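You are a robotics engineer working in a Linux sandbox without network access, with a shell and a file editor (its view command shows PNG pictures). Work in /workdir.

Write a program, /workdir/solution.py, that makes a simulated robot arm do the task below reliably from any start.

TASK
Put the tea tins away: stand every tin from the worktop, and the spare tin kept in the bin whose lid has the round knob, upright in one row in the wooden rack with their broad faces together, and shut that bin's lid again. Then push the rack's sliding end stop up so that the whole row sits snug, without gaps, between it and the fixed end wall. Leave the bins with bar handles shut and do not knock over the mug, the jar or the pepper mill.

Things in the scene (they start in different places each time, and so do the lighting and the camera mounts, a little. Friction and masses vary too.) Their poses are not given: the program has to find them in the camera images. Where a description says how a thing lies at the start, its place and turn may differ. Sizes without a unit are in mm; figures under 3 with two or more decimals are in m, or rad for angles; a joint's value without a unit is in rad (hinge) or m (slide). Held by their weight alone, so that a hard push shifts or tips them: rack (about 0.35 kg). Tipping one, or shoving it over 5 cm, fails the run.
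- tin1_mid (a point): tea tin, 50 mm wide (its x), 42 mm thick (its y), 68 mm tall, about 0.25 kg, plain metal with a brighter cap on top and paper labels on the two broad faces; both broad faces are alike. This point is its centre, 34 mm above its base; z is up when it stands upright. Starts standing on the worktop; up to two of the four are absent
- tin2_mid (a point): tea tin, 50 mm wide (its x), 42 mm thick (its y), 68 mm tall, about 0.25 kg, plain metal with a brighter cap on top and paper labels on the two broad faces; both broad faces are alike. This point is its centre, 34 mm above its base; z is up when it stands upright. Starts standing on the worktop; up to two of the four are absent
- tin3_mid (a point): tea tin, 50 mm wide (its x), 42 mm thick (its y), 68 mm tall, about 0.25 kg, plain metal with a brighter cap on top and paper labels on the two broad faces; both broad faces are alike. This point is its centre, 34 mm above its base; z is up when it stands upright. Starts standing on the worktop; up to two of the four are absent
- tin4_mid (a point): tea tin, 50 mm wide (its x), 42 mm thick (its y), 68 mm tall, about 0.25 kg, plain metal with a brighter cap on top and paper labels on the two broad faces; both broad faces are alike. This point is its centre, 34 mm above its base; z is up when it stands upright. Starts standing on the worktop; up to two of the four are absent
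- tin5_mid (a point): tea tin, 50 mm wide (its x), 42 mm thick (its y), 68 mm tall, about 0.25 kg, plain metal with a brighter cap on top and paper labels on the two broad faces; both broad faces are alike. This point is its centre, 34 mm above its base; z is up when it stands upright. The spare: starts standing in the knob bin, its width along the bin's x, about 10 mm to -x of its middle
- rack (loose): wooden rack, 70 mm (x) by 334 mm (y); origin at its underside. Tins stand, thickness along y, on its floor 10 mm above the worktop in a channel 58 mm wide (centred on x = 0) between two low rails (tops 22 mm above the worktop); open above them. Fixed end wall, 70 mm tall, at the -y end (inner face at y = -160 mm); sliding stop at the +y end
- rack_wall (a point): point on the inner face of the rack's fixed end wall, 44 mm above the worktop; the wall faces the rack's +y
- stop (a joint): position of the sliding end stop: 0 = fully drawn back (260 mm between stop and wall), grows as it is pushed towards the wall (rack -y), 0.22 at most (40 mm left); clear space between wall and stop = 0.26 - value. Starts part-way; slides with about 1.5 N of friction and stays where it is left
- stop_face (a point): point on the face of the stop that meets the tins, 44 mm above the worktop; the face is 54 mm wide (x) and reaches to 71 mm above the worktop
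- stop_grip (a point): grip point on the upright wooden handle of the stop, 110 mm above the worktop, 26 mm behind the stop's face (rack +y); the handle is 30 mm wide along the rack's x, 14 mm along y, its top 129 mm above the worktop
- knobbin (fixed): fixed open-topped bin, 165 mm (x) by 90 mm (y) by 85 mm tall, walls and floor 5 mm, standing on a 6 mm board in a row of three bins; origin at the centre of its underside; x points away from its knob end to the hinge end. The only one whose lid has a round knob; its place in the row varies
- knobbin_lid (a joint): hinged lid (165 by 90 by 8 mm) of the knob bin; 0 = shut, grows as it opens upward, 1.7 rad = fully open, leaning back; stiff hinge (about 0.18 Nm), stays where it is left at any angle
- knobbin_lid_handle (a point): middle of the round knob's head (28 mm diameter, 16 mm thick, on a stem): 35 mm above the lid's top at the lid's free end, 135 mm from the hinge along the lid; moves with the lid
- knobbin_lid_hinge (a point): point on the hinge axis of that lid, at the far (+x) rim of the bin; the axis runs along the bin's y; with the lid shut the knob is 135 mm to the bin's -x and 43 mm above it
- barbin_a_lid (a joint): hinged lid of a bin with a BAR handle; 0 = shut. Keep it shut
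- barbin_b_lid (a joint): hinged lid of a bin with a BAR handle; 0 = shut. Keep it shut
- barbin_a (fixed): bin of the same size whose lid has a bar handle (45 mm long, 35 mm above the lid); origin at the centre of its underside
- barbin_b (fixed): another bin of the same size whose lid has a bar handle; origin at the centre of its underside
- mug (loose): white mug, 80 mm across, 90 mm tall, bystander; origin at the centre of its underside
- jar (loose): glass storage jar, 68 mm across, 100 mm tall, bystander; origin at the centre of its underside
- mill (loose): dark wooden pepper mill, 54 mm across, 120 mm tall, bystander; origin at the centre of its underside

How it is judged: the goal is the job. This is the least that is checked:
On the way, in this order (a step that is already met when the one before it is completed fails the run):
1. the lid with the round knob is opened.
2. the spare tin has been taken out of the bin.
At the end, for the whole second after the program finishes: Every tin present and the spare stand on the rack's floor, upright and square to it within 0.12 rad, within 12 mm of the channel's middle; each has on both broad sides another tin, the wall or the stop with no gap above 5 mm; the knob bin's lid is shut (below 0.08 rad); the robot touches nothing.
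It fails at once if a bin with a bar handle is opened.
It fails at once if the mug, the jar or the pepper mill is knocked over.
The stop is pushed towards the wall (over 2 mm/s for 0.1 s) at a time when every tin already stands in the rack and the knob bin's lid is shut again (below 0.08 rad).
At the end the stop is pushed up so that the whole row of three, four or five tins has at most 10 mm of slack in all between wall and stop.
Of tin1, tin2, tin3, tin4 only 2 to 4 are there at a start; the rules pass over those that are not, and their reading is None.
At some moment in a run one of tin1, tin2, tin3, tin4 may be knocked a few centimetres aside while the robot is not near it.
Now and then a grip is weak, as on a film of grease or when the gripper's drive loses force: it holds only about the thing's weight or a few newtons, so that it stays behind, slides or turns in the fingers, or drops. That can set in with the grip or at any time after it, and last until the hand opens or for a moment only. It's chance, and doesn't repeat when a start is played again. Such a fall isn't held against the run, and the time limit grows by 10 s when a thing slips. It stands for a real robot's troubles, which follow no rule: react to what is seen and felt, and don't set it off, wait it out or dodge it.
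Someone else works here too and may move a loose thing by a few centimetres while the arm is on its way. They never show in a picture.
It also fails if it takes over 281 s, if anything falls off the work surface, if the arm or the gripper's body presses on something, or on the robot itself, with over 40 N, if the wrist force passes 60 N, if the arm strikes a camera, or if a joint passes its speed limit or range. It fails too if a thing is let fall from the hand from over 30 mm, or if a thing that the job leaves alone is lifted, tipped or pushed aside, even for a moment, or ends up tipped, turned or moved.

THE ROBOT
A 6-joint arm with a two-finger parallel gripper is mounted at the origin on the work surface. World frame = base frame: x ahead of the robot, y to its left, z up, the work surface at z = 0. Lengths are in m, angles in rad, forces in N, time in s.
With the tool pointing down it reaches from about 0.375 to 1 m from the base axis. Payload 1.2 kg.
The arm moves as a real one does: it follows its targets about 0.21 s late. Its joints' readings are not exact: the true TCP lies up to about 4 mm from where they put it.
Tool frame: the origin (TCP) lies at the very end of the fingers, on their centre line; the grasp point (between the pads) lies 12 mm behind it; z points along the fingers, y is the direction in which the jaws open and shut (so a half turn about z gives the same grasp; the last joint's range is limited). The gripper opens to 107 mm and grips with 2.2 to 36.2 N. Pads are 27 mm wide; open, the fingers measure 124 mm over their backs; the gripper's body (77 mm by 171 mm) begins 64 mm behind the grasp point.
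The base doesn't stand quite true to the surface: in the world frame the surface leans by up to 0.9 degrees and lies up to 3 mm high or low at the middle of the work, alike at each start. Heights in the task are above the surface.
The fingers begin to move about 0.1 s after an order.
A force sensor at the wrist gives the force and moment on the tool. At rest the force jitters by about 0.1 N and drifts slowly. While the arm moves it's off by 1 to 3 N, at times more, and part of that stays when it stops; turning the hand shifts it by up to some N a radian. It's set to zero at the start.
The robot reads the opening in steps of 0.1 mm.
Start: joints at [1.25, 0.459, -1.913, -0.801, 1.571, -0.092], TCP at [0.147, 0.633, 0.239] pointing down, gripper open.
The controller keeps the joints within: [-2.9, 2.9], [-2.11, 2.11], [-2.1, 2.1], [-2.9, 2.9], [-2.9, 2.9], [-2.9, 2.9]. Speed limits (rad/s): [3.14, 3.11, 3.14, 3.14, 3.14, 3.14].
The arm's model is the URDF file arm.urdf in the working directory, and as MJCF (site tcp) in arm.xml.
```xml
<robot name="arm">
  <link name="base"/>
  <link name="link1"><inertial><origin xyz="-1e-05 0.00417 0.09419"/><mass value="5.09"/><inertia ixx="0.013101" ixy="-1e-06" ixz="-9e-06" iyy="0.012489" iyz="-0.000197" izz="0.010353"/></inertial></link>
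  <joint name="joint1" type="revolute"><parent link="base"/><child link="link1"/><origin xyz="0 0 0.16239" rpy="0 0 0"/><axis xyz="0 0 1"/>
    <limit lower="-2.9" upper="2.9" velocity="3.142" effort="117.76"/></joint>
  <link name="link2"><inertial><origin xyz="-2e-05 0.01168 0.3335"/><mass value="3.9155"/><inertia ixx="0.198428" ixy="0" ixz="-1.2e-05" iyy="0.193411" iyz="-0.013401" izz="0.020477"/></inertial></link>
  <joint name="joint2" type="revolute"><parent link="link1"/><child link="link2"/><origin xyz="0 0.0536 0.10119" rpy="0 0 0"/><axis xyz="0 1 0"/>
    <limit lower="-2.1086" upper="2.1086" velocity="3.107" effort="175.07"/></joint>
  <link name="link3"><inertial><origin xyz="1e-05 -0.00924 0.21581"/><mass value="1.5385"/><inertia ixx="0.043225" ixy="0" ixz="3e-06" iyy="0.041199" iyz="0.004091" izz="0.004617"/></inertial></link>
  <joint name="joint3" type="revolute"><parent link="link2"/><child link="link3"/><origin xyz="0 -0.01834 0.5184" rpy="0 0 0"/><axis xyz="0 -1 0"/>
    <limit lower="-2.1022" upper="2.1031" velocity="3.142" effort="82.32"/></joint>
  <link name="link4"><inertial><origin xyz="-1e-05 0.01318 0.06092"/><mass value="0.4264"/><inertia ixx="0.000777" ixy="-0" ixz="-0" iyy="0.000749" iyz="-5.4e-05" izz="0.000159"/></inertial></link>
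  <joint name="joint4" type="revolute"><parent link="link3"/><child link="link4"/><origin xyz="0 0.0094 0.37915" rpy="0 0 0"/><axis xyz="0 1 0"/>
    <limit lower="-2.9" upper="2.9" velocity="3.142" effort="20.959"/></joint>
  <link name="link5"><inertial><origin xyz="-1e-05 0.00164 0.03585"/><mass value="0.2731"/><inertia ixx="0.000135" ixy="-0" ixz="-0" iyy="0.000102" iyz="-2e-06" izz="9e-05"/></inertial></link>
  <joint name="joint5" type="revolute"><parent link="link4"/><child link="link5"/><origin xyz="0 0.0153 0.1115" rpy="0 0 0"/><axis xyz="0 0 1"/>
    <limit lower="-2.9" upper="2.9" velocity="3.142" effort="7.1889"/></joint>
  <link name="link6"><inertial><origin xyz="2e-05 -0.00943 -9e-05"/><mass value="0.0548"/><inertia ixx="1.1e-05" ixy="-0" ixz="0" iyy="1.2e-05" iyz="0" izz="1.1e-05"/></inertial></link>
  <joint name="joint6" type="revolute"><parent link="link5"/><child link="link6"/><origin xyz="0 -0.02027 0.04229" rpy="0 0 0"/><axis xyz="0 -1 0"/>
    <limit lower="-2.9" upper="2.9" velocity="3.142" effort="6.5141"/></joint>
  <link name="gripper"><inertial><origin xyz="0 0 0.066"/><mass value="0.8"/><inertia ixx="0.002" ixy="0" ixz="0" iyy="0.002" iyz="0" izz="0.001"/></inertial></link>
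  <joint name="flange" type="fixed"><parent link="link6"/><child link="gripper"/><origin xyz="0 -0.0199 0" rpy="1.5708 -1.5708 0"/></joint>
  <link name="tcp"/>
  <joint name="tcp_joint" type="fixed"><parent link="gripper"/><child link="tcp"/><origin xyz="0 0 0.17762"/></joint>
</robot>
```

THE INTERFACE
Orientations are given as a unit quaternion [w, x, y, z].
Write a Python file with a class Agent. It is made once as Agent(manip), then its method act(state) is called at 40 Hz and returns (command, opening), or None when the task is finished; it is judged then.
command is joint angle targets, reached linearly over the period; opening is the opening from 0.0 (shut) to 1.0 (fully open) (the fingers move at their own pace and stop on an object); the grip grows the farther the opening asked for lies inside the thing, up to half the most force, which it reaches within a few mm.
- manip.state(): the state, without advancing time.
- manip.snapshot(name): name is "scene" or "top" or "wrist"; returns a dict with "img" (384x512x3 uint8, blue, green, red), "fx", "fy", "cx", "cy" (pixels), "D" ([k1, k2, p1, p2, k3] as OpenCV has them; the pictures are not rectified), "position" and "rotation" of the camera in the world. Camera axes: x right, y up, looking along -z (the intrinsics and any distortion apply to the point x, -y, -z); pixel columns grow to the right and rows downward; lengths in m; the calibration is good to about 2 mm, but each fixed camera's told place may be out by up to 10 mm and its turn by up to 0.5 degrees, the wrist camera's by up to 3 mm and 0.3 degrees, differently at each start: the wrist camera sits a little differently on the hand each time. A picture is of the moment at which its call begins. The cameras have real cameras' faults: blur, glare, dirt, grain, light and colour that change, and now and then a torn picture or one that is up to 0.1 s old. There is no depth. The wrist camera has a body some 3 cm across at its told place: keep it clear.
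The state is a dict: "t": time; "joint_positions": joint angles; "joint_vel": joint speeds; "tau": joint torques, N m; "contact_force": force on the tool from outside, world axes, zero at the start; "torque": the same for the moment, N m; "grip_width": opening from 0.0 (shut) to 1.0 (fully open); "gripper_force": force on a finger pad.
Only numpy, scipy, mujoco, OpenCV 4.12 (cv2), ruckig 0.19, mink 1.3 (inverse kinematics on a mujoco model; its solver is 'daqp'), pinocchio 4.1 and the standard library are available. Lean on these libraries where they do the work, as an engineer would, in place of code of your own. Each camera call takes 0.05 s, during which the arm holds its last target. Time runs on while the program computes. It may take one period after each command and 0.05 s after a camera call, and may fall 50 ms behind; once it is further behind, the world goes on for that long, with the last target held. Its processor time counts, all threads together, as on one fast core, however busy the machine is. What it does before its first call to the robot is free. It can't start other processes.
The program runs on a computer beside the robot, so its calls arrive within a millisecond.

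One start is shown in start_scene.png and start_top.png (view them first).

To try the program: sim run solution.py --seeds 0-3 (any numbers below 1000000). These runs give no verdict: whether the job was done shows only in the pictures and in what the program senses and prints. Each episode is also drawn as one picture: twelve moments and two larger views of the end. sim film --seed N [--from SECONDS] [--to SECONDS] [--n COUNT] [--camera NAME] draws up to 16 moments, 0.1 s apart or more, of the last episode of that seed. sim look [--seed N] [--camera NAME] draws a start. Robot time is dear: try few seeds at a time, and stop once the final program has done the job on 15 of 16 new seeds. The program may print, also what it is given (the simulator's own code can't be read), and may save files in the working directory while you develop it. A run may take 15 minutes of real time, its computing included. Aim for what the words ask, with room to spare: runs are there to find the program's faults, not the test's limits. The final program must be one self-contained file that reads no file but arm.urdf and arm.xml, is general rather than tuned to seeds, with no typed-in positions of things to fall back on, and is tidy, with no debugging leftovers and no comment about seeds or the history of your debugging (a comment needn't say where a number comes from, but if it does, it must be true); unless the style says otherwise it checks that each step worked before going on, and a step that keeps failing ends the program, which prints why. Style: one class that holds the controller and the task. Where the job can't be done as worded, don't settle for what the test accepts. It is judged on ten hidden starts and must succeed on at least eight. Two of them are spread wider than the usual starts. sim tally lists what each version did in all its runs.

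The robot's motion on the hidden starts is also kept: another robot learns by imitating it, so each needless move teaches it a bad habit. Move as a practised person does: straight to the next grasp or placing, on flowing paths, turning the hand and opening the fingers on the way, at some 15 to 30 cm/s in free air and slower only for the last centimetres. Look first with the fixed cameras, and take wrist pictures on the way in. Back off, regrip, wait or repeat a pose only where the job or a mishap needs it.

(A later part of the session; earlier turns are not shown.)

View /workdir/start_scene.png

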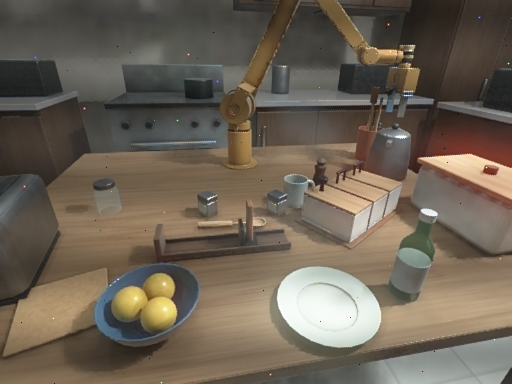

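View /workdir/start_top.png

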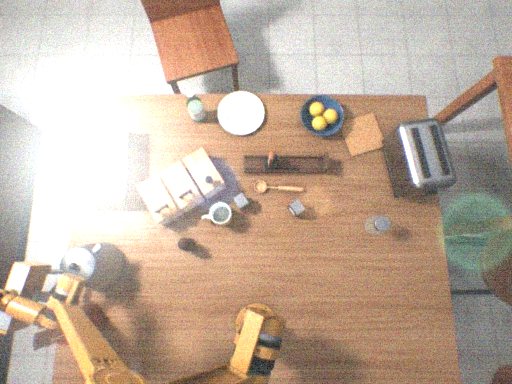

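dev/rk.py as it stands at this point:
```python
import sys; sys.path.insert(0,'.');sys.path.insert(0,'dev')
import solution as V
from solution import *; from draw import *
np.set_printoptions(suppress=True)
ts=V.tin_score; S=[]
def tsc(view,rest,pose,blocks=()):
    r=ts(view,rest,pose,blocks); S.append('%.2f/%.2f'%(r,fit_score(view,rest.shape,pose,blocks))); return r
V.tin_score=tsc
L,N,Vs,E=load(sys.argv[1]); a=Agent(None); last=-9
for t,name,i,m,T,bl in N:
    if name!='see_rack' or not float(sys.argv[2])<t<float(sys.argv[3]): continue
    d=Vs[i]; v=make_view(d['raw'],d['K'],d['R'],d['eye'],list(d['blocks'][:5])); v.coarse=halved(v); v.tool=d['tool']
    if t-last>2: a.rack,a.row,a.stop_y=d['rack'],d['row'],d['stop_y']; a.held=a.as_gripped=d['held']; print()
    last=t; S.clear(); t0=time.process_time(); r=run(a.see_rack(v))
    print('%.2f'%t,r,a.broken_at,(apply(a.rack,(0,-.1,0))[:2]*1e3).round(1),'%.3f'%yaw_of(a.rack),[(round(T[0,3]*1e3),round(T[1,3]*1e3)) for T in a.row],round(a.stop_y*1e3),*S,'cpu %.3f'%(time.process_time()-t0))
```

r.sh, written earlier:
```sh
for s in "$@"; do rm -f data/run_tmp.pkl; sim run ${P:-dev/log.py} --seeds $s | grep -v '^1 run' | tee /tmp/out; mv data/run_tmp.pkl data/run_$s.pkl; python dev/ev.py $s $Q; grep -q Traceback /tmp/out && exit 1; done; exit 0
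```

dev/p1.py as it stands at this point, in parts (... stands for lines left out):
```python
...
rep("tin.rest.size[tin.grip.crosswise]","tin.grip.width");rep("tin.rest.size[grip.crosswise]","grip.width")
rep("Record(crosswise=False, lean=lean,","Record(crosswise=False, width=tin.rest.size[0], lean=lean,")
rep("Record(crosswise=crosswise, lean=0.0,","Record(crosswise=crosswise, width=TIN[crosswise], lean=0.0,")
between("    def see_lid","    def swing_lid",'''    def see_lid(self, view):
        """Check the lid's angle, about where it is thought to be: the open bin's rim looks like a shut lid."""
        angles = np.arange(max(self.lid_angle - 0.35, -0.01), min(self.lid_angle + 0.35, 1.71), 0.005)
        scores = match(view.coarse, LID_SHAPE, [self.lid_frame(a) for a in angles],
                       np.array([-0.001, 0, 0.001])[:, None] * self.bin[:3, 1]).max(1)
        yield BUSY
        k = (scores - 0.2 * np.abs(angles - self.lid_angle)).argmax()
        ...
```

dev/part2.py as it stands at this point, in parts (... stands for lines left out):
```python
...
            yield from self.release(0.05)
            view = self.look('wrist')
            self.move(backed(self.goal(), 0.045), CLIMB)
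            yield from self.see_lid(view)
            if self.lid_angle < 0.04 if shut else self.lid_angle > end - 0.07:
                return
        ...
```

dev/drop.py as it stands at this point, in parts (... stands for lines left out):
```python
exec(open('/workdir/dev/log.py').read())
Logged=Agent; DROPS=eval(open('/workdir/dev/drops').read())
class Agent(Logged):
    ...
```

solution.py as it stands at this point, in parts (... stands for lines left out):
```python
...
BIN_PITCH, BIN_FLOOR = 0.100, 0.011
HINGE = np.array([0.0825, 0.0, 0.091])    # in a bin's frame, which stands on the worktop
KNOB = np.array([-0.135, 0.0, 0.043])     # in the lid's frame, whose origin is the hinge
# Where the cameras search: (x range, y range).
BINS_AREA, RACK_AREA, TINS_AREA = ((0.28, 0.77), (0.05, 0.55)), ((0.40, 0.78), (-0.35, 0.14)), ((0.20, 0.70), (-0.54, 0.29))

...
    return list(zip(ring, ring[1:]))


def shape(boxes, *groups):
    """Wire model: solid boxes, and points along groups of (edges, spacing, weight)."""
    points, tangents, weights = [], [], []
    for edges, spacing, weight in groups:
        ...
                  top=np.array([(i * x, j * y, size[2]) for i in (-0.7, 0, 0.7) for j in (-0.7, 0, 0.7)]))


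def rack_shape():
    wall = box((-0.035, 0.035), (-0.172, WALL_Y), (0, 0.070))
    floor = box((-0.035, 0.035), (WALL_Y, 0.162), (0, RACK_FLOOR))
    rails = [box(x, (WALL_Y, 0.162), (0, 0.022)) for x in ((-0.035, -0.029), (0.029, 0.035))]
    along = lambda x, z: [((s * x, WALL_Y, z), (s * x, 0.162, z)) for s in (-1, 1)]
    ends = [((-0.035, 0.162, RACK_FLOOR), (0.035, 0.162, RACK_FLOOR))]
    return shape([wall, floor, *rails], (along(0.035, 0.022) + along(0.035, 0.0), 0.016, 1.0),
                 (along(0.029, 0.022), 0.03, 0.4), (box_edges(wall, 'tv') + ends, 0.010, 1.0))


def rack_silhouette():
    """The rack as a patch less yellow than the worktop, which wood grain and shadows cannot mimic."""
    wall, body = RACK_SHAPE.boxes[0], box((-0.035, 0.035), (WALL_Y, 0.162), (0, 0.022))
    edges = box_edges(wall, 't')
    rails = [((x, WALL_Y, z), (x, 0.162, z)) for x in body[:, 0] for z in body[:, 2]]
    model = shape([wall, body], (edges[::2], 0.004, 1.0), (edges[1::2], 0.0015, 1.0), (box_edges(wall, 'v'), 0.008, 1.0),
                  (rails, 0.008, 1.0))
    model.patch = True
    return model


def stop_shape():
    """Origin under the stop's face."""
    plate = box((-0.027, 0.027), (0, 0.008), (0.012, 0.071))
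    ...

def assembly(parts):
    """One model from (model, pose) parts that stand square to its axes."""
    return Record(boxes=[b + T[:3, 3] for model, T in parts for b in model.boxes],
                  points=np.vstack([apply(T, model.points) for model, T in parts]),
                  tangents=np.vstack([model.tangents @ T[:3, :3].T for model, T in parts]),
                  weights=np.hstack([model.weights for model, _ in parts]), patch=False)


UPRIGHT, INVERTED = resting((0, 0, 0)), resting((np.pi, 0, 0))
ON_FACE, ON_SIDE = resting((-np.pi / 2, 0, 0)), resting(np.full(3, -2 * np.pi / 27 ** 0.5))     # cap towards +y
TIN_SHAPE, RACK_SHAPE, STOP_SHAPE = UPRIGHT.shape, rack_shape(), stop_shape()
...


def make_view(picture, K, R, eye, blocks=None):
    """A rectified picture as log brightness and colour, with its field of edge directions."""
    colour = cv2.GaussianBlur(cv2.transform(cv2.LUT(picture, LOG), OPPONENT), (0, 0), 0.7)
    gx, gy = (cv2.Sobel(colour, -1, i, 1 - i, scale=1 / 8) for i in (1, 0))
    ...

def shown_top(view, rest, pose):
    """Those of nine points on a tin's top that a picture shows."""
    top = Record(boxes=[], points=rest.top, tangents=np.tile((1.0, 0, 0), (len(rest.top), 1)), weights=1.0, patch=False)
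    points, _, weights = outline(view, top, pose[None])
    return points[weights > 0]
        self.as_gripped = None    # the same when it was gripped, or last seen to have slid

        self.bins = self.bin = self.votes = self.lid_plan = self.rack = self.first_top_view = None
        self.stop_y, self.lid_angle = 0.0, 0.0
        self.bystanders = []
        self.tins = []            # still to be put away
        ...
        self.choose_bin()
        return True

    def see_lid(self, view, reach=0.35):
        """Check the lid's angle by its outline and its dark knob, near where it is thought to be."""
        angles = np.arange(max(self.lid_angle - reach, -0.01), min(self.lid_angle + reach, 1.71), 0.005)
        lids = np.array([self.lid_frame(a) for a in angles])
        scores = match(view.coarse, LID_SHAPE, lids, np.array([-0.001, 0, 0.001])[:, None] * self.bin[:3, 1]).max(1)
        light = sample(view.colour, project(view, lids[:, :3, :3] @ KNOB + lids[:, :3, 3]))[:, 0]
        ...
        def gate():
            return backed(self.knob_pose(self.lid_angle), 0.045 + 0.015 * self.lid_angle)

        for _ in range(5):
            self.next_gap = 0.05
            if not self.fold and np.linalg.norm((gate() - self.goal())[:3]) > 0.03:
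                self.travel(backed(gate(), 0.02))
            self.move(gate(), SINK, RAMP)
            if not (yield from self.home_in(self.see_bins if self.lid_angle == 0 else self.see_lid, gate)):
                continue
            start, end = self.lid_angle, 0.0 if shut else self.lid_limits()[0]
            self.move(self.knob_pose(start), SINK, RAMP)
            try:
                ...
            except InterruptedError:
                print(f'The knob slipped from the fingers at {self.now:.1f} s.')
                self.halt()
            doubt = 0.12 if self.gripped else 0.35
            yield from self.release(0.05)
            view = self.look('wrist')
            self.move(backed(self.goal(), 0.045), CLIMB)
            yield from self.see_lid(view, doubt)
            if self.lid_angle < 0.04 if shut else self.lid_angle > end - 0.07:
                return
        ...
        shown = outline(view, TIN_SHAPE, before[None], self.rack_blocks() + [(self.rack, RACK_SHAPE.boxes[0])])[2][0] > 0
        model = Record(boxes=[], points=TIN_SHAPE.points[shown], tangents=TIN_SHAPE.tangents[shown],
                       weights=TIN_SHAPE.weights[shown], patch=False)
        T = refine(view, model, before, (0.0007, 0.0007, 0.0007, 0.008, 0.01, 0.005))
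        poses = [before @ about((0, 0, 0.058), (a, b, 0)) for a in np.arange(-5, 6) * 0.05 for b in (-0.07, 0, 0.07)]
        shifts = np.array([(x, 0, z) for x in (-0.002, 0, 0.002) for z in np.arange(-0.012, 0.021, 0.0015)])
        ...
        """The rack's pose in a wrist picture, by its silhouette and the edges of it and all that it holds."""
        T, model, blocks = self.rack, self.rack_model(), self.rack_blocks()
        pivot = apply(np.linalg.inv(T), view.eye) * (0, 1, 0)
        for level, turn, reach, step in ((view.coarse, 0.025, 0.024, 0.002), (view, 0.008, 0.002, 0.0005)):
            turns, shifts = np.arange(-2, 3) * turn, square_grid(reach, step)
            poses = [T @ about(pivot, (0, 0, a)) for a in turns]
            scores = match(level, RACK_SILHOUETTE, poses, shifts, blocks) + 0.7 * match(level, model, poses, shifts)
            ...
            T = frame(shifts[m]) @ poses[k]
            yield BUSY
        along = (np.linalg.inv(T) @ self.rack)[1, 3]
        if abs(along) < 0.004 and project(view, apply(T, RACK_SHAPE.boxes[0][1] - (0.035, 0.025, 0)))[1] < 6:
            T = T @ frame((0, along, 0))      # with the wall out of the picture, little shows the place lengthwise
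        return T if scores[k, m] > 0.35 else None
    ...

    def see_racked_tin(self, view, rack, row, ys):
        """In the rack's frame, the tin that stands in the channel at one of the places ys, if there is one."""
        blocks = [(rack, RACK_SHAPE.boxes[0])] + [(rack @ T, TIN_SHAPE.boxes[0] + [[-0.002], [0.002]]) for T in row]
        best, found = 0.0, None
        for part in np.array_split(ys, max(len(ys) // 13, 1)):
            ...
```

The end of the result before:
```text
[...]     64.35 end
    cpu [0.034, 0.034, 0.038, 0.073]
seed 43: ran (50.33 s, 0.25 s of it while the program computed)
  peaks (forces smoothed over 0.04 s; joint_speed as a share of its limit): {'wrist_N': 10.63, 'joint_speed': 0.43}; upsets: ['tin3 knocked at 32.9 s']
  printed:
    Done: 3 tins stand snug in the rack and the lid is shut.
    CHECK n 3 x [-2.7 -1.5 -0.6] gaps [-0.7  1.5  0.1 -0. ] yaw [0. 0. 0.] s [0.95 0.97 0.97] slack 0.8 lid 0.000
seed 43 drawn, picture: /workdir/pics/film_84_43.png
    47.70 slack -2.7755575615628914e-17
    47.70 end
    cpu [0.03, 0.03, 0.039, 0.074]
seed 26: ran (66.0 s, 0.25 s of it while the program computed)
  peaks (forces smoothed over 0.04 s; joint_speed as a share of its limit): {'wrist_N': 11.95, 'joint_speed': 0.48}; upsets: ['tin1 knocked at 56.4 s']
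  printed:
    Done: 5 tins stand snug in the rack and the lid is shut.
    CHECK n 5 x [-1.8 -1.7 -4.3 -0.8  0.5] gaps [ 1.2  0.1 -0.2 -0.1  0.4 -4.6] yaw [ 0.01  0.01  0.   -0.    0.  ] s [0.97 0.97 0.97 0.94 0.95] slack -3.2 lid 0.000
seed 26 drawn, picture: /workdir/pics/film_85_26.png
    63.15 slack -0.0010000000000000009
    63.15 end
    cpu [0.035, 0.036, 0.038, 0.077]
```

```bash
cd /workdir; awk 'length>120{print FILENAME":"NR": "$0}' solution.py; python - <<'E'
import ast,re
src=open('solution.py').read(); t=ast.parse(src)
names=set()
for n in ast.walk(t):
    if isinstance(n,(ast.FunctionDef,)): names.add(n.name)
    if isinstance(n,ast.Name) and isinstance(n.ctx,ast.Store): names.add(n.id)
    if isinstance(n,ast.Attribute) and isinstance(n.ctx,ast.Store): names.add(n.attr)
print([n for n in names if len(re.findall(r'\b'+n+r'\b',src))<2])
E
sed -n '/# ---- the task/,/# ---- the controller/p;/# ---- taking a tin/,/def free_spots/p' solution.py
```

```text
solution.py:23: BINS_AREA, RACK_AREA, TINS_AREA = ((0.28, 0.77), (0.05, 0.55)), ((0.40, 0.78), (-0.35, 0.14)), ((0.20, 0.70), (-0.54, 0.29))
solution.py:100:     return Record(boxes=boxes, points=np.array(points), tangents=np.array(tangents), weights=np.array(weights), patch=False)
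solution.py:112:         corners = apply(T, [(-0.017, face, 0.0115), (0.017, face, 0.0115), (0.017, face, 0.0415), (-0.017, face, 0.0415)])
solution.py:115:     groups = (box_edges(body, 't'), 0.009, 1.0), (box_edges(body, 'vb'), 0.016, 0.5), (labels, 0.012, 0.7), (seam, 0.016, 0.3)
solution.py:116:     return Record(size=size, shape=shape([body - [(0, 0, 0), (0, 0, 0.0005)]], *groups), outline=shape([body], *groups[:2]),
solution.py:135:     model = shape([wall, body], (edges[::2], 0.004, 1.0), (edges[1::2], 0.0015, 1.0), (box_edges(wall, 'v'), 0.008, 1.0),
solution.py:211:     return Record(raw=picture, colour=colour, edges=edges, slope=slope, floor=floor, K=K, R=R, eye=eye, blocks=blocks or [])
solution.py:358:     light = [sample(view.colour, project(view, apply(bins, handles + spots)))[..., 0].mean(1) for spots in (ends, middle)]
solution.py:852:                 small = np.linalg.norm(change[:2]) < 0.0025 and abs(change[2]) < 0.008 and np.abs(change[3:]).max() < 0.05
solution.py:928:         return backed(np.r_[apply(self.lid_frame(angle), KNOB), yaw_of(self.bin) - np.pi, -lean * self.bin[:2, 1]], -0.017)
solution.py:1034:             fits = [refine(view, rest.shape, T @ frame(rotvec=(0, 0, a)), (0.005, 0.005, 0, 0, 0, 0.1)) for a in (0, twin)]
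solution.py:1047:             tin.pose = refine(view, TIN_SHAPE, frame(shifts[m]) @ poses[k], (0.002, 0.002, 0, 0, 0, 0.04), walls, widths=(1.3, 1.0, 0.8))
solution.py:1060:         known = [t for t in self.tins if t is target or t.rest is UPRIGHT and apart(t.pose[:3, 3], centre) < 0.05 * tiles]
solution.py:1091:             grips = [Record(crosswise=False, width=tin.rest.size[0], lean=lean, depth=tin.rest.size[2] - 0.017, margin=margin, slide=0.008)
solution.py:1094:             grips = [Record(crosswise=crosswise, width=TIN[crosswise], lean=0.0, depth=depth, margin=margin, slide=slide)
solution.py:1122:             return (apart(tin.pose[:3, 3], self.goal()) + 2 * tight - (self.now - tin.found_at < 1.0) + 1.5 * tin.grip.crosswise + (tin.score < 0.66)
solution.py:1177:             self.bystanders, tins = yield from find_loose_things(views, self.rack, self.bins, [UPRIGHT, ON_FACE, ON_SIDE])
solution.py:1194:             pose = np.r_[centre[:2] - back * np.array([np.cos(yaw), np.sin(yaw)]), self.support(centre) + height, yaw, 0, 0]
solution.py:1276:         self.row = [frame((T[0, 3], WALL_Y + k * (TIN[1] + gap) + TIN[1] / 2, RACK_FLOOR)) for k, T in enumerate(self.row)]
solution.py:1295:         shown = outline(view, TIN_SHAPE, before[None], self.rack_blocks() + [(self.rack, RACK_SHAPE.boxes[0])])[2][0] > 0
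solution.py:1526:         stop, _ = best_match([view], STOP_SHAPE, [T @ frame((0, self.stop_y, 0))], np.arange(-0.004, 0.06, 0.001)[:, None] * T[:3, 1])
['__init__']
    # ---- the task

    def put_tins_away(self):
        yield from self.calibrate_wrist_camera()
        yield from self.survey()
        yield from self.swing_lid(shut=False)
        self.tins.append(new_tin(self.bin @ frame((-0.010, 0, BIN_FLOOR))))
        yield from self.fill_rack(until=lambda: not any(self.in_bin(tin.pose[:3, 3]) for tin in self.tins))
        yield from self.swing_lid(shut=True)
        for _ in range(4):
            yield from self.fill_rack(until=lambda: not self.tins)
            if (yield from self.push_stop()):
                print(f'Done: {len(self.row)} tins stand snug in the rack and the lid is shut.')
                return
        raise RuntimeError('the row will not close up')

    def fill_rack(self, until):
        """Bring tins into the row one by one, from wherever they stand or end up on the way."""
        for _ in range(16):
            for tin in [t for t in self.tins if t.lost]:
                yield from self.recover(tin)
            for tin in sorted(self.tins, key=lambda t: self.in_rack_frame(t.pose)[1, 3]):
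                if tin.rest is UPRIGHT and self.join_row(tin.pose):
                    self.forget(tin)
            if until():
                return
            if self.row_end() + TIN[1] + 0.016 > STOP_BACK_Y and self.row_gaps().max() > 0.007:
                self.break_up_row(self.row_gaps().argmax())
                continue
            yield from self.make_room()
            tin = self.next_tin()
            try:
                if not (yield from self.pick(tin)):
                    tin.lost = True
                elif tin.rest is not UPRIGHT or tin.grip.crosswise:
                    yield from self.set_down(tin)
                else:
                    yield from self.place(tin)
            except InterruptedError:
                print(f'A tin slipped from the fingers at {self.now:.1f} s.')
                self.halt()
                self.let_go(tin, tin.grip.width + 0.02)
                tin.lost = not self.in_bin(tin.pose[:3, 3])
        raise RuntimeError('the tins keep failing to go into the rack')

    def forget(self, tin):
        self.tins = [t for t in self.tins if t is not tin]

    # ---- the controller: the hand's path is a sum of overlapping strokes
    # ---- taking a tin

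    def in_bin(self, point):
        return self.lid_angle > 0.3 and (np.abs(apply(np.linalg.inv(self.bin), point))[:2] < (0.075, 0.04)).all()

    def support(self, point):
        """Height above the worktop of what a tin at this place would stand on."""
        if self.in_bin(point):
            return BIN_FLOOR
        for T, half, height in ((self.bins, (0.0825, 0.145), 0.099), (self.rack, (0.02, 0.16), RACK_FLOOR)):
            if (np.abs(apply(np.linalg.inv(T), point))[:2] < half).all():
                return height
        return 0.0

    def spot_tins(self, view, centre, rest, tiles):
        """Tins resting in one way that a wrist picture shows about a place, other than those in the row."""
        step, yaws, height = 0.003, np.arange(24) * np.pi / 24, self.support(centre)
        half = tiles * TILE * step / 2
        area = [(c - half, c + half - step) for c in centre[:2]]
        scores = yield from scan(view.coarse, rest.outline, area, yaws, step, height)
        best = scores.max(0)
        spots = np.moveaxis(np.indices(best.shape), 0, -1) * step + centre[:2] - half
        for T in self.row:
            best[apart(spots, (self.rack @ T)[:3, 3]) < 0.03] = 0
        found, twin = [], np.pi / 2 if rest.size[2] > 0.06 else np.pi
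        while len(found) <= tiles and best.max() > 0.33:
            i, j = np.unravel_index(best.argmax(), best.shape)
            best[apart(spots, spots[i, j]) < 0.038] = 0
            T = standing(*spots[i, j], yaws[scores[:, i, j].argmax()], height)
            T = raised(view, T, rest, self.support(T[:3, 3]) - height)
            fits = [refine(view, rest.shape, T @ frame(rotvec=(0, 0, a)), (0.005, 0.005, 0, 0, 0, 0.1)) for a in (0, twin)]
            found.append(max((new_tin(T, rest, tin_score(view, rest, T)) for T in fits), key=lambda t: t.score))
            yield BUSY
        return [tin for tin in found if tin.score > 0.42 and not self.in_bin(tin.pose[:3, 3])]

    def see_spare(self, view, tin):
        """Update the tin in the bin. It shows faintly, grey on grey, so it is only sought near its known place."""
        walls = [(self.bin, box((-0.0825, 0.0825), y, (0, HINGE[2]))) for y in ((-0.15, -0.04), (0.04, 0.15))]
        poses, shifts = [tin.pose @ frame(rotvec=(0, 0, a)) for a in np.arange(-4, 5) * 0.05], square_grid(0.018, 0.001)
        scores = match(view, TIN_SHAPE, poses, shifts, walls) - 5 * np.linalg.norm(shifts, axis=1)
        yield BUSY
        k, m = np.unravel_index(scores.argmax(), scores.shape)
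        if scores[k, m] > (0.45 if tin.seen else 0.3):
            tin.pose = refine(view, TIN_SHAPE, frame(shifts[m]) @ poses[k], (0.002, 0.002, 0, 0, 0, 0.04), walls, widths=(1.3, 1.0, 0.8))
            tin.seen = True
        return scores[k, m] > 0.25

    def see_tins(self, view, target):
        """Update the tin to be taken and all that stands close by, any of which may have been moved."""
        centre = target.pose[:3, 3]
        for b in self.bystanders:
            if not target.seen and apart(b.pose[:3, 3], centre) < 0.15:
                T, score = best_match([view.coarse], b.shape, [b.pose], square_grid(0.045, 0.002))
                b.pose = T if score > 0.55 else b.pose
        tiles = 1 if target.seen else 3
        found = [f for f in (yield from self.spot_tins(view, centre, UPRIGHT, tiles)) if f.score > 0.5]
        known = [t for t in self.tins if t is target or t.rest is UPRIGHT and apart(t.pose[:3, 3], centre) < 0.05 * tiles]
        costs = np.array([[min(apart(t.pose[:3, 3], f.pose[:3, 3]), 0.09) for f in found] for t in known])
        target.seen, matched = False, set()
        for i, j in zip(*linear_sum_assignment(costs)):
            if costs[i, j] < (0.09 if found[j].score > 0.6 else 0.025):
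                known[i].pose, known[i].score = found[j].pose, 1.0
                target.seen |= known[i] is target
                matched.add(j)
        for j, tin in enumerate(found):
            if j not in matched and tin.score > 0.65 and len(self.tins) + len(self.row) < 5 and all(
                    apart(t.pose[:3, 3], tin.pose[:3, 3]) > 0.07 for t in self.tins):
                self.tins.append(tin)
        return target.seen

    def grasp_pose(self, tin, grip):
        """Jaws across the tin's x, or its y if crosswise, with the least turn of the hand."""
        T = tin.pose @ frame(rotvec=(0, 0, np.pi / 2 * grip.crosswise))
        highest = np.arctan2(T[1, 3], T[0, 3]) - 0.5
        middle = yaw_of(self.bin) - np.pi / 2 if self.in_bin(T[:3, 3]) else min(self.goal()[3], highest - np.pi / 2)
        yaw = middle + wrap(yaw_of(T) + np.pi / 2 - middle, np.pi)
        hand = T @ frame((0, grip.slide, tin.rest.size[2] - grip.depth), (-grip.lean, 0, 0))
        pose = hand_pose(hand @ hand_frame(np.r_[0, 0, 0, np.pi / 2 * np.sign(wrap(yaw - yaw_of(T))), 0, 0]), yaw)
        if self.in_bin(T[:3, 3]):
            # The folded wrist passes just over the open lid's edge: hold high and lean away from it.
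            pose[2] = max(pose[2], self.bin[2, 3] + 0.061)
            pose[4:] -= 0.08 * self.bin[:2, 1]
        return pose

    def choose_grip(self, tin):
        """Set the most usual grip that keeps the hand clear of the tin's neighbours; returns its clearance."""
        if tin.rest is not UPRIGHT:
            grips = [Record(crosswise=False, width=tin.rest.size[0], lean=lean, depth=tin.rest.size[2] - 0.017, margin=margin, slide=0.008)
                     for lean in (0.7, 0.5, 0.35, 0.2, 0.0) for margin in (0.011, 0.006)]
        else:
            grips = [Record(crosswise=crosswise, width=TIN[crosswise], lean=0.0, depth=depth, margin=margin, slide=slide)
                     for crosswise in (False, True) for slide in (0, -0.009, 0.009)
                     for depth in (0.022, 0.011) for margin in (0.008, 0.004)]
        if self.in_bin(tin.pose[:3, 3]):
            tin.grip = grips[0]
            return 1.0
        points, best = self.obstacles(tin), (-1.0, grips[0])
        points = points[np.argsort(apart(points, tin.pose[:3, 3]))[:700]]
        for grip in [tin.grip] * (tin.grip is not None) + grips:
            pose = self.grasp_pose(tin, grip)
            room = clearance(pose, grip.width + 2 * grip.margin, points)
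            if room > best[0] and (grip.lean == 0 or self.reachable(pose) and self.reachable(backed(pose, 0.05))):
                best = room, grip
                if room > (0.002 if grip is tin.grip else 0.0035):
                    break
        tin.grip = best[1]
        return best[0]

    def next_tin(self):
        """The spare first, then any tin astray in the rack, then the nearest of those easiest to take."""
        def cost(tin):
            x, y, _ = self.in_rack_frame(tin.pose)[:3, 3]
            if self.in_bin(tin.pose[:3, 3]):
                return -2.0
            if abs(x) < 0.055 and -0.17 < y < self.stop_y:
                return y - 1.0
            tin.grip = None
            tight = self.choose_grip(tin) < 0.0035
            return (apart(tin.pose[:3, 3], self.goal()) + 2 * tight - (self.now - tin.found_at < 1.0) + 1.5 * tin.grip.crosswise + (tin.score < 0.66)
                    + 0.5 * (tin.grip.slide != 0 or tin.grip.margin < 0.008 or tin.grip.depth < 0.02))
        return min(self.tins, key=cost)

    def pick(self, tin):
        """Take a tin; True if it is held."""
        def gate():
            self.choose_grip(tin)
            self.next_gap = tin.grip.width + 2 * tin.grip.margin
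            return backed(self.grasp_pose(tin, tin.grip), tin.grip.depth + 0.014 + 0.008 * self.in_bin(tin.pose[:3, 3]))

        tin.seen, tin.grip = False, None
        if tin.rest is UPRIGHT and tilt_of(tin.pose) < 0.05:
            if np.linalg.norm((gate() - self.goal())[:3]) > 0.06:
                self.travel(gate() + 0.05 * UP)
            self.move(gate(), SINK, RAMP)
            see = self.see_spare if self.in_bin(tin.pose[:3, 3]) else self.see_tins
            if not (yield from self.home_in(lambda view: see(view, tin), gate)):
                return False
        elif self.now - tin.found_at < 1.0:
            self.travel(gate(), lowest=0.17)
        else:
            return False          # a fallen tin is only taken straight after a look at it
        self.move(self.grasp_pose(tin, tin.grip), SINK, RAMP)
        blocked = yield from self.press(UP[:3], 5.0, 0.1)
        if blocked or not (yield from self.grip(tin.grip.width)):
            yield from self.release(self.gap if blocked else self.width() + 0.012)
            self.move(backed(self.goal(), 0.04), CLIMB)
            return False
        self.held = np.linalg.inv(self.tool()) @ tin.pose
        self.held[1, 3] -= apply(self.held, (0, 0, tin.rest.size[2] - 0.01))[1]     # the jaws have centred it
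        if tin.rest is UPRIGHT and self.held[0, 1] > 0:                              # both broad faces are alike
            self.held = self.held @ frame(rotvec=(0, 0, np.pi))
        self.as_gripped = self.held
        self.forget(tin)
        return True

    def let_go(self, tin, gap):
        """Open the hand on a tin whose resting place then has to be looked for."""
        x, y, _ = apply(self.tool() @ self.held, (0, 0, tin.rest.size[2] / 2))
        tin.pose = standing(x, y, yaw_of(self.tool() @ self.held), self.support((x, y, 0)))
        tin.lost, self.held, self.gripped = True, None, None
        self.set_gap(gap)
        self.tins.append(tin)

    # ---- mishaps

    def recover(self, tin):
        """Find a lost tin: near where it was last, or else with the fixed cameras."""
        others = [t for t in self.tins if not t.lost]
        found = yield from self.search_near(tin.pose[:3, 3], others)
        if found is None:
            self.travel(np.r_[self.bins[:2, 3] * 0.9, 0.28, yaw_of(self.bins) - np.pi, 0, 0])
            yield from self.arrive()
            views = [self.look(name, 3) for name in ('top', 'scene')]
            self.bystanders, tins = yield from find_loose_things(views, self.rack, self.bins, [UPRIGHT, ON_FACE, ON_SIDE])
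            for candidate in tins:
                if found is None and all(apart(t.pose[:3, 3], candidate.pose[:3, 3]) > 0.05 for t in others):
                    found = yield from self.search_near(candidate.pose[:3, 3], others)
        if found is not None:
            tin.pose, tin.rest, tin.lost, tin.found_at = found.pose, found.rest, False, self.now
        elif self.in_bin(tin.pose[:3, 3]):
            tin.lost = False
        elif tin.score > 0.72:
            raise RuntimeError('a tin is lost and cannot be found')
        else:
            self.forget(tin)      # only ever a doubtful sighting

    def search_near(self, centre, others):
        """Look down on a place from close by for a tin that stands, lies or leans there."""
        yaw = min(self.goal()[3], np.arctan2(centre[1], centre[0]) - 0.5)
        for back, height in ((0.0, 0.125), (0.06, 0.19)):
            pose = np.r_[centre[:2] - back * np.array([np.cos(yaw), np.sin(yaw)]), self.support(centre) + height, yaw, 0, 0]
            if self.lid_angle > 0.3 and apart(centre, self.bin[:3, 3]) < 0.28:       # stay above the open lid
                pose[2] = 0.275
            if apart(pose, self.goal()) < 0.02:
                self.move(self.goal() + max(pose[2] - self.goal()[2], 0) * UP, CLIMB, RAMP)
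            else:
                self.travel(pose)
            yield from self.arrive(0.3)
            view, sightings, found = self.look('wrist'), [], []
            for rest in (UPRIGHT, ON_FACE, ON_SIDE, INVERTED):
                if rest is INVERTED or not found or found[0].score < 0.72:
                    sightings += yield from self.spot_tins(view, centre, rest, 3 if back == 0 else 5)
                    found = unclaimed(sightings, others)
            if found and found[0].score < 0.72:
                for f in found[:3]:
                    yield from fit_leaning(view, f)
            best = max(found, key=lambda f: f.score, default=None)
            if best and best.score > (0.62 if back == 0 else 0.5):
                return best
        return None

    def free_spots(self):
```

```bash
cd /workdir; export OPENBLAS_NUM_THREADS=1; cat > /tmp/p.py <<'E'
exec(open('dev/ed.py').read())
s='''"""Put the tea tins away: open the knob bin, row the tins up in the rack, shut the lid and push the stop up.

Things are found by matching wire models against the pictures: first with the two fixed cameras, then with the
wrist camera on the way to each grasp or placing. Poses are 4x4 frames; units are m, rad, N and s.
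"""
'''+s
rep("BINS_AREA, RACK_AREA, TINS_AREA = ((0.28, 0.77), (0.05, 0.55)), ((0.40, 0.78), (-0.35, 0.14)), ((0.20, 0.70), (-0.54, 0.29))",
"BINS_AREA = (0.28, 0.77), (0.05, 0.55)\nRACK_AREA = (0.40, 0.78), (-0.35, 0.14)\nTINS_AREA = (0.20, 0.70), (-0.54, 0.29)")
rep("# Where the cameras search","SPARE = (-0.010, 0.0, BIN_FLOOR)          # about where the spare stands in its bin\n# Where the cameras search")
rep("    return Record(boxes=boxes, points=np.array(points), tangents=np.array(tangents), weights=np.array(weights), patch=False)","    return wires(boxes, np.array(points), np.array(tangents), np.array(weights))")
rep('''def shape(boxes, *groups):
    """Wire model: solid boxes, and points along groups of (edges, spacing, weight)."""''','''def wires(boxes, points, tangents, weights):
    """Wire model: points on edges, and solid boxes that may hide them. A patch is matched by its silhouette."""
    return Record(boxes=boxes, points=points, tangents=tangents, weights=weights, patch=False)


def shape(boxes, *groups):
    """Wire model with points along groups of (edges, spacing, weight)."""''')
between("    return Record(boxes=[b + T[:3, 3]","UPRIGHT, INVERTED","""    return wires([b + T[:3, 3] for model, T in parts for b in model.boxes],
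                 np.vstack([apply(T, model.points) for model, T in parts]),
                 np.vstack([model.tangents @ T[:3, :3].T for model, T in parts]),
                 np.hstack([model.weights for model, _ in parts]))


""")
rep("top = Record(boxes=[], points=rest.top, tangents=np.tile((1.0, 0, 0), (len(rest.top), 1)), weights=1.0, patch=False)","top = wires([], rest.top, np.tile((1.0, 0, 0), (len(rest.top), 1)), 1.0)")
between("        shown = outline(view, TIN_SHAPE, before[None]","        T = refine(view, model, before","""        _, _, (weights,) = outline(view, TIN_SHAPE, before[None], self.rack_blocks() + [self.wall_block(self.rack)])
        shown = weights > 0       # every pose is judged on the same edges, so that none wins by hiding some
        model = wires([], TIN_SHAPE.points[shown], TIN_SHAPE.tangents[shown], TIN_SHAPE.weights[shown])
""")
rep("[self.wall_block(self.rack)]","[(self.rack, WALL)]")
rep("[(rack, RACK_SHAPE.boxes[0])]","[(rack, WALL)]")
rep("project(view, apply(T, RACK_SHAPE.boxes[0][1] - (0.035, 0.025, 0)))[1] < 6","project(view, apply(T, (0, WALL_Y - 0.025, WALL[1, 2])))[1] < 6")
between("def rack_shape():","def stop_shape","""def rack_shape():
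    floor = box((-0.035, 0.035), (WALL_Y, 0.162), (0, RACK_FLOOR))
    rails = [box(x, (WALL_Y, 0.162), (0, 0.022)) for x in ((-0.035, -0.029), (0.029, 0.035))]
    outer = [((x, WALL_Y, z), (x, 0.162, z)) for z in (0.022, 0.0) for x in (-0.035, 0.035)]
    inner = [((x, WALL_Y, 0.022), (x, 0.162, 0.022)) for x in (-0.029, 0.029)]
    end = [((-0.035, 0.162, RACK_FLOOR), (0.035, 0.162, RACK_FLOOR))]
    return shape([WALL, floor, *rails], (outer, 0.016, 1.0), (inner, 0.03, 0.4),
                 (box_edges(WALL, 'tv') + end, 0.010, 1.0))


def rack_silhouette():
    \"\"\"The rack as a patch less yellow than the worktop, which wood grain and shadows cannot mimic.\"\"\"
    body, top = box((-0.035, 0.035), (WALL_Y, 0.162), (0, 0.022)), box_edges(WALL, 't')
    rails = [((x, WALL_Y, z), (x, 0.162, z)) for x in body[:, 0] for z in body[:, 2]]
    model = shape([WALL, body], (top[::2], 0.004, 1.0), (top[1::2], 0.0015, 1.0),
                  (box_edges(WALL, 'v') + rails, 0.008, 1.0))
    model.patch = True
    return model


""")
rep("UPRIGHT, INVERTED = resting","WALL = box((-0.035, 0.035), (-0.172, WALL_Y), (0, 0.070))\nUPRIGHT, INVERTED = resting")
rep("corners = apply(T, [(-0.017, face, 0.0115), (0.017, face, 0.0115), (0.017, face, 0.0415), (-0.017, face, 0.0415)])","corners = apply(T, [(0.017 * i, face, 0.0265 + 0.015 * j) for i, j in ((-1, -1), (1, -1), (1, 1), (-1, 1))])")
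between("    groups = (box_edges(body, 't')","\n\ndef rack_shape","""    edges = (box_edges(body, 't'), 0.009, 1.0), (box_edges(body, 'vb'), 0.016, 0.5)
    markings = (labels, 0.012, 0.7), (seam, 0.016, 0.3)
    return Record(size=size, outline=shape([body], *edges),
                  shape=shape([body - [(0, 0, 0), (0, 0, 0.0005)]], *edges, *markings),
                  top=np.array([(i * x, j * y, size[2]) for i in (-0.7, 0, 0.7) for j in (-0.7, 0, 0.7)]))
""")
rep("slope=slope, floor=floor, K=K, R=R, eye=eye, blocks=blocks or [])","slope=slope, floor=floor,\n                  K=K, R=R, eye=eye, blocks=blocks or [])")
rep('"""A rectified picture as log brightness and colour, with its field of edge directions."""','"""A rectified picture as log brightness and colour, with its edge directions and its slope towards yellow."""')
rep("""    light = [sample(view.colour, project(view, apply(bins, handles + spots)))[..., 0].mean(1) for spots in (ends, middle)]
    return light[0] - light[1]""","""    light = [sample(view.colour, project(view, apply(bins, handles + spots)))[..., 0] for spots in (ends, middle)]
    return light[0].mean(1) - light[1].mean(1)""")
rep("""                small = np.linalg.norm(change[:2]) < 0.0025 and abs(change[2]) < 0.008 and np.abs(change[3:]).max() < 0.05
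""","""                small = np.linalg.norm(change[:2]) < 0.0025 and (np.abs(change[2:]) < (0.008, 0.05, 0.05, 0.05)).all()
""")
rep("        return backed(np.r_[apply(self.lid_frame(angle), KNOB), yaw_of(self.bin) - np.pi, -lean * self.bin[:2, 1]], -0.017)","        centred = np.r_[apply(self.lid_frame(angle), KNOB), yaw_of(self.bin) - np.pi, -lean * self.bin[:2, 1]]\n        return backed(centred, -0.017)")
rep("""            fits = [refine(view, rest.shape, T @ frame(rotvec=(0, 0, a)), (0.005, 0.005, 0, 0, 0, 0.1)) for a in (0, twin)]
""","""            fits = [refine(view, rest.shape, T @ frame(rotvec=(0, 0, turn)), (0.005, 0.005, 0, 0, 0, 0.1))
                    for turn in (0, twin)]
""")
rep("(0.002, 0.002, 0, 0, 0, 0.04), walls, widths=(1.3, 1.0, 0.8))","(0.002, 0.002, 0, 0, 0, 0.04), walls,\n                              widths=(1.3, 1.0, 0.8))")
rep("known = [t for t in self.tins if t is target or","known = [t for t in self.tins\n                 if t is target or")
between("            grips = [Record(crosswise=False","        if self.in_bin(tin.pose[:3, 3]):\n            tin.grip = grips[0]","""            width, _, height = tin.rest.size
            grips = [Record(crosswise=False, width=width, lean=lean, depth=height - 0.017, margin=margin, slide=0.008)
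                     for lean in (0.7, 0.5, 0.35, 0.2, 0.0) for margin in (0.011, 0.006)]
        else:
            grips = [Record(crosswise=across, width=TIN[across], lean=0.0, depth=depth, margin=margin, slide=slide)
                     for across in (False, True) for slide in (0, -0.009, 0.009)
                     for depth in (0.022, 0.011) for margin in (0.008, 0.004)]
""")
between("            return (apart(tin.pose[:3, 3], self.goal()) + 2 * tight","        return min(self.tins, key=cost)","""            unusual = tin.grip.slide != 0 or tin.grip.margin < 0.008 or tin.grip.depth < 0.02
            return (apart(tin.pose[:3, 3], self.goal()) + 2 * tight + 1.5 * tin.grip.crosswise + 0.5 * unusual
                    + (tin.score < 0.66) - self.just_found(tin))
""")
rep("elif self.now - tin.found_at < 1.0:","elif self.just_found(tin):")
rep("    def search_near(","    def just_found(self, tin):\n        return self.now - tin.found_at < 1.0\n\n    def search_near(")
rep("""            self.bystanders, tins = yield from find_loose_things(views, self.rack, self.bins, [UPRIGHT, ON_FACE, ON_SIDE])
""","""            rests = [UPRIGHT, ON_FACE, ON_SIDE]
            self.bystanders, tins = yield from find_loose_things(views, self.rack, self.bins, rests)
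""")
rep("""            pose = np.r_[centre[:2] - back * np.array([np.cos(yaw), np.sin(yaw)]), self.support(centre) + height, yaw, 0, 0]
""","""            x, y = centre[:2] - back * np.array([np.cos(yaw), np.sin(yaw)])
            pose = np.array([x, y, self.support(centre) + height, yaw, 0, 0])
""")
rep("""        self.row = [frame((T[0, 3], WALL_Y + k * (TIN[1] + gap) + TIN[1] / 2, RACK_FLOOR)) for k, T in enumerate(self.row)]
""","""        first = WALL_Y + TIN[1] / 2
        self.row = [frame((T[0, 3], first + k * (TIN[1] + gap), RACK_FLOOR)) for k, T in enumerate(self.row)]
""")
rep("""        stop, _ = best_match([view], STOP_SHAPE, [T @ frame((0, self.stop_y, 0))], np.arange(-0.004, 0.06, 0.001)[:, None] * T[:3, 1])
""","""        shifts = np.arange(-0.004, 0.06, 0.001)[:, None] * T[:3, 1]
        stop, _ = best_match([view], STOP_SHAPE, [T @ frame((0, self.stop_y, 0))], shifts)
""")
rep("new_tin(self.bin @ frame((-0.010, 0, BIN_FLOOR)))","new_tin(self.bin @ frame(SPARE))")
rep("""        elif self.in_bin(tin.pose[:3, 3]):
            tin.lost = False
""","""        elif self.lid_angle > 0.3:        # the spare is nowhere outside, so look in its bin again
            tin.pose, tin.rest, tin.lost = self.bin @ frame(SPARE), UPRIGHT, False
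""")
rep("""        for level, turn, reach, step in ((view.coarse, 0.025, 0.024, 0.002), (view, 0.008, 0.002, 0.0005)):
""","""        search = (0.024, 0.002) if self.time_left() else (0.048, 0.003)       # wider once the hand has come to rest
        for level, turn, reach, step in ((view.coarse, 0.025, *search), (view, 0.008, 0.002, 0.0005)):
""")
rep("self.stop_y, self.lid_angle = 0.0, 0.0","self.stop_y, self.lid_angle, self.lid_doubt = 0.0, 0.0, 0.0")
rep('''    def see_lid(self, view, reach=0.35):
        """Check the lid's angle by its outline and its dark knob, near where it is thought to be."""
        angles = np.arange(max(self.lid_angle - reach, -0.01), min(self.lid_angle + reach, 1.71), 0.005)
''','''    def see_lid(self, view):
        """Check the lid's angle by its outline and its dark knob, near where it was left."""
        low, high = max(self.lid_angle - self.lid_doubt, -0.01), min(self.lid_angle + self.lid_doubt, 1.71)
        angles = np.arange(low, high, 0.005)
''')
rep("""        for _ in range(5):
            self.next_gap = 0.05""","""        for attempt in range(6):
            self.next_gap = 0.05""")
rep("""            if not (yield from self.home_in(self.see_bins if self.lid_angle == 0 else self.see_lid, gate)):
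                continue
""","""            seen = yield from self.home_in(self.see_bins if self.lid_angle == 0 else self.see_lid, gate)
            if not seen and attempt == 0:
                continue          # look once more; after that, the fingers will tell whether the knob is there
""")
rep("doubt = 0.12 if self.gripped else 0.35","self.lid_doubt = 0.12 if self.gripped else 0.35")
rep("self.see_lid(view, doubt)","self.see_lid(view)")
save()
E
python /tmp/p.py; awk 'length>120{print FILENAME":"NR": "$0}' solution.py; python dev/off.py 0 6 | head -1; python dev/rk.py 902 50 56
cat > dev/knob.py <<'E'
exec(open('/workdir/dev/log.py').read())
Logged=Agent
class Agent(Logged):
    n=0; t0=-9
    def turn_lid(s,a,b):
        if (b>1 and a<.1) or (b==0 and a>1.5): s.t0=s.state['t']
        yield from super().turn_lid(a,b)
    def act(s,st):
        r=super().act(st)
        if r and .7<st['t']-s.t0<1.05: return r[0],.36
        return r
E
P=dev/knob.py bash dev/r.sh 39 | cut -c1-150 | head -32
```

```text
0 [0.96, 0.89]; 1 [1.02, 1.0, 0.98, 0.97]; 2 [0.93, 0.88]; 3 [0.93, 0.92, 0.9, 0.89]; 4 [0.99, 0.96, 0.95]; 5 [0.89, 0.89, 0.88, 0.86]; 

55.28 True None [ 586.7 -326.2] -0.124 [(-1, -137), (-3, -87)] 1 0.81/0.81 0.86/0.86 cpu 0.051
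55.51 True None [ 587.2 -326.2] -0.124 [(1, -137), (-2, -87)] 1 0.86/0.86 0.76/0.76 cpu 0.055
55.66 True None [ 587.9 -326.2] -0.132 [(1, -137), (-3, -86)] 1 0.87/0.87 0.80/0.80 cpu 0.047
55.81 True None [ 588.7 -326.3] -0.124 [(0, -137), (-3, -87)] 1 0.90/0.90 0.78/0.78 cpu 0.048
55.96 True None [ 588.7 -326.3] -0.124 [(0, -137), (-3, -88)] 1 0.91/0.91 0.78/0.78 cpu 0.048
seed 39: ran (74.18 s, 0.23 s of it while the program computed)
  peaks (forces smoothed over 0.04 s; joint_speed as a share of its limit): {'wrist_N': 23.59, 'joint_speed': 0.49}
  printed:
    The knob slipped from the fingers at 8.1 s.
    Done: 5 tins stand snug in the rack and the lid is shut.
    CHECK n 5 x [-0.9 -0.6 -0.4  2.   3. ] gaps [ 1.7  0.5  0.2 -0.2  0.4 -2.6] yaw [ 0.    0.01 -0.01 -0.01 -0.  ] s [0.98 0.98 0.98 0.95 0.93] slack
seed 39 drawn, picture: /workdir/pics/film_86_39.png
    5.45 home_in 3.05s True 
    9.20 home_in 0.80s True 
    12.75 swing_lid 10.35s None 1.67
    15.28 home_in 2.53s True 
    16.57 pick 3.82s True ({'crosswise': False, 'width': 0.05, 'lean': 0.0, 'depth': 0.022, 'margin': 0.008, 'slide': 0}, ([0.05 , 0.042, 0.068]))
    20.62 home_in 4.05s True 
    22.25 press 1.62s True 
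    22.25 lower_into_rack 1.62s True ('base', ([   0.3, -138.3,    9.5]), 'held', ([-0.4,  4.1, 49.9]), ([ 0.003, -0.089]))
    22.50 place 5.93s None (([  -0.8, -138.5]), 'stop', (2.0))
    26.00 home_in 3.50s True 
    30.38 home_in 0.27s True 
    32.62 swing_lid 10.12s None 0.0
    35.05 home_in 2.42s True 
    36.25 pick 3.62s True ({'crosswise': False, 'width': 0.05, 'lean': 0.0, 'depth': 0.022, 'margin': 0.008, 'slide': 0}, ([0.05 , 0.042, 0.068]))
    38.65 home_in 2.40s True 
    40.25 press 1.60s True 
    40.25 lower_into_rack 1.60s True ('base', ([  0. , -94.8,  10.1]), 'held', ([ 0.3, -0.6, 46.3]), ([-0.  , -0.01]))
    40.50 place 4.25s None (([  0.4, -95.2]), 'stop', (2.0))
    42.00 home_in 1.50s True 
    43.23 pick 2.73s True ({'crosswise': False, 'width': 0.05, 'lean': 0.0, 'depth': 0.022, 'margin': 0.008, 'slide': 0}, ([0.05 , 0.042, 0.068]))
    44.67 home_in 1.45s True 
    46.30 press 1.62s True 
    46.30 lower_into_rack 1.62s True ('base', ([  0. , -51.4,   9.5]), 'held', ([ 0.2, -0.5, 46.4]), ([ 0.002, -0.006]))
    46.55 place 3.32s None (([  0.2, -51.5]), 'stop', (2.0))
    49.38 make_room 2.83s None 0.07496750810266403
```

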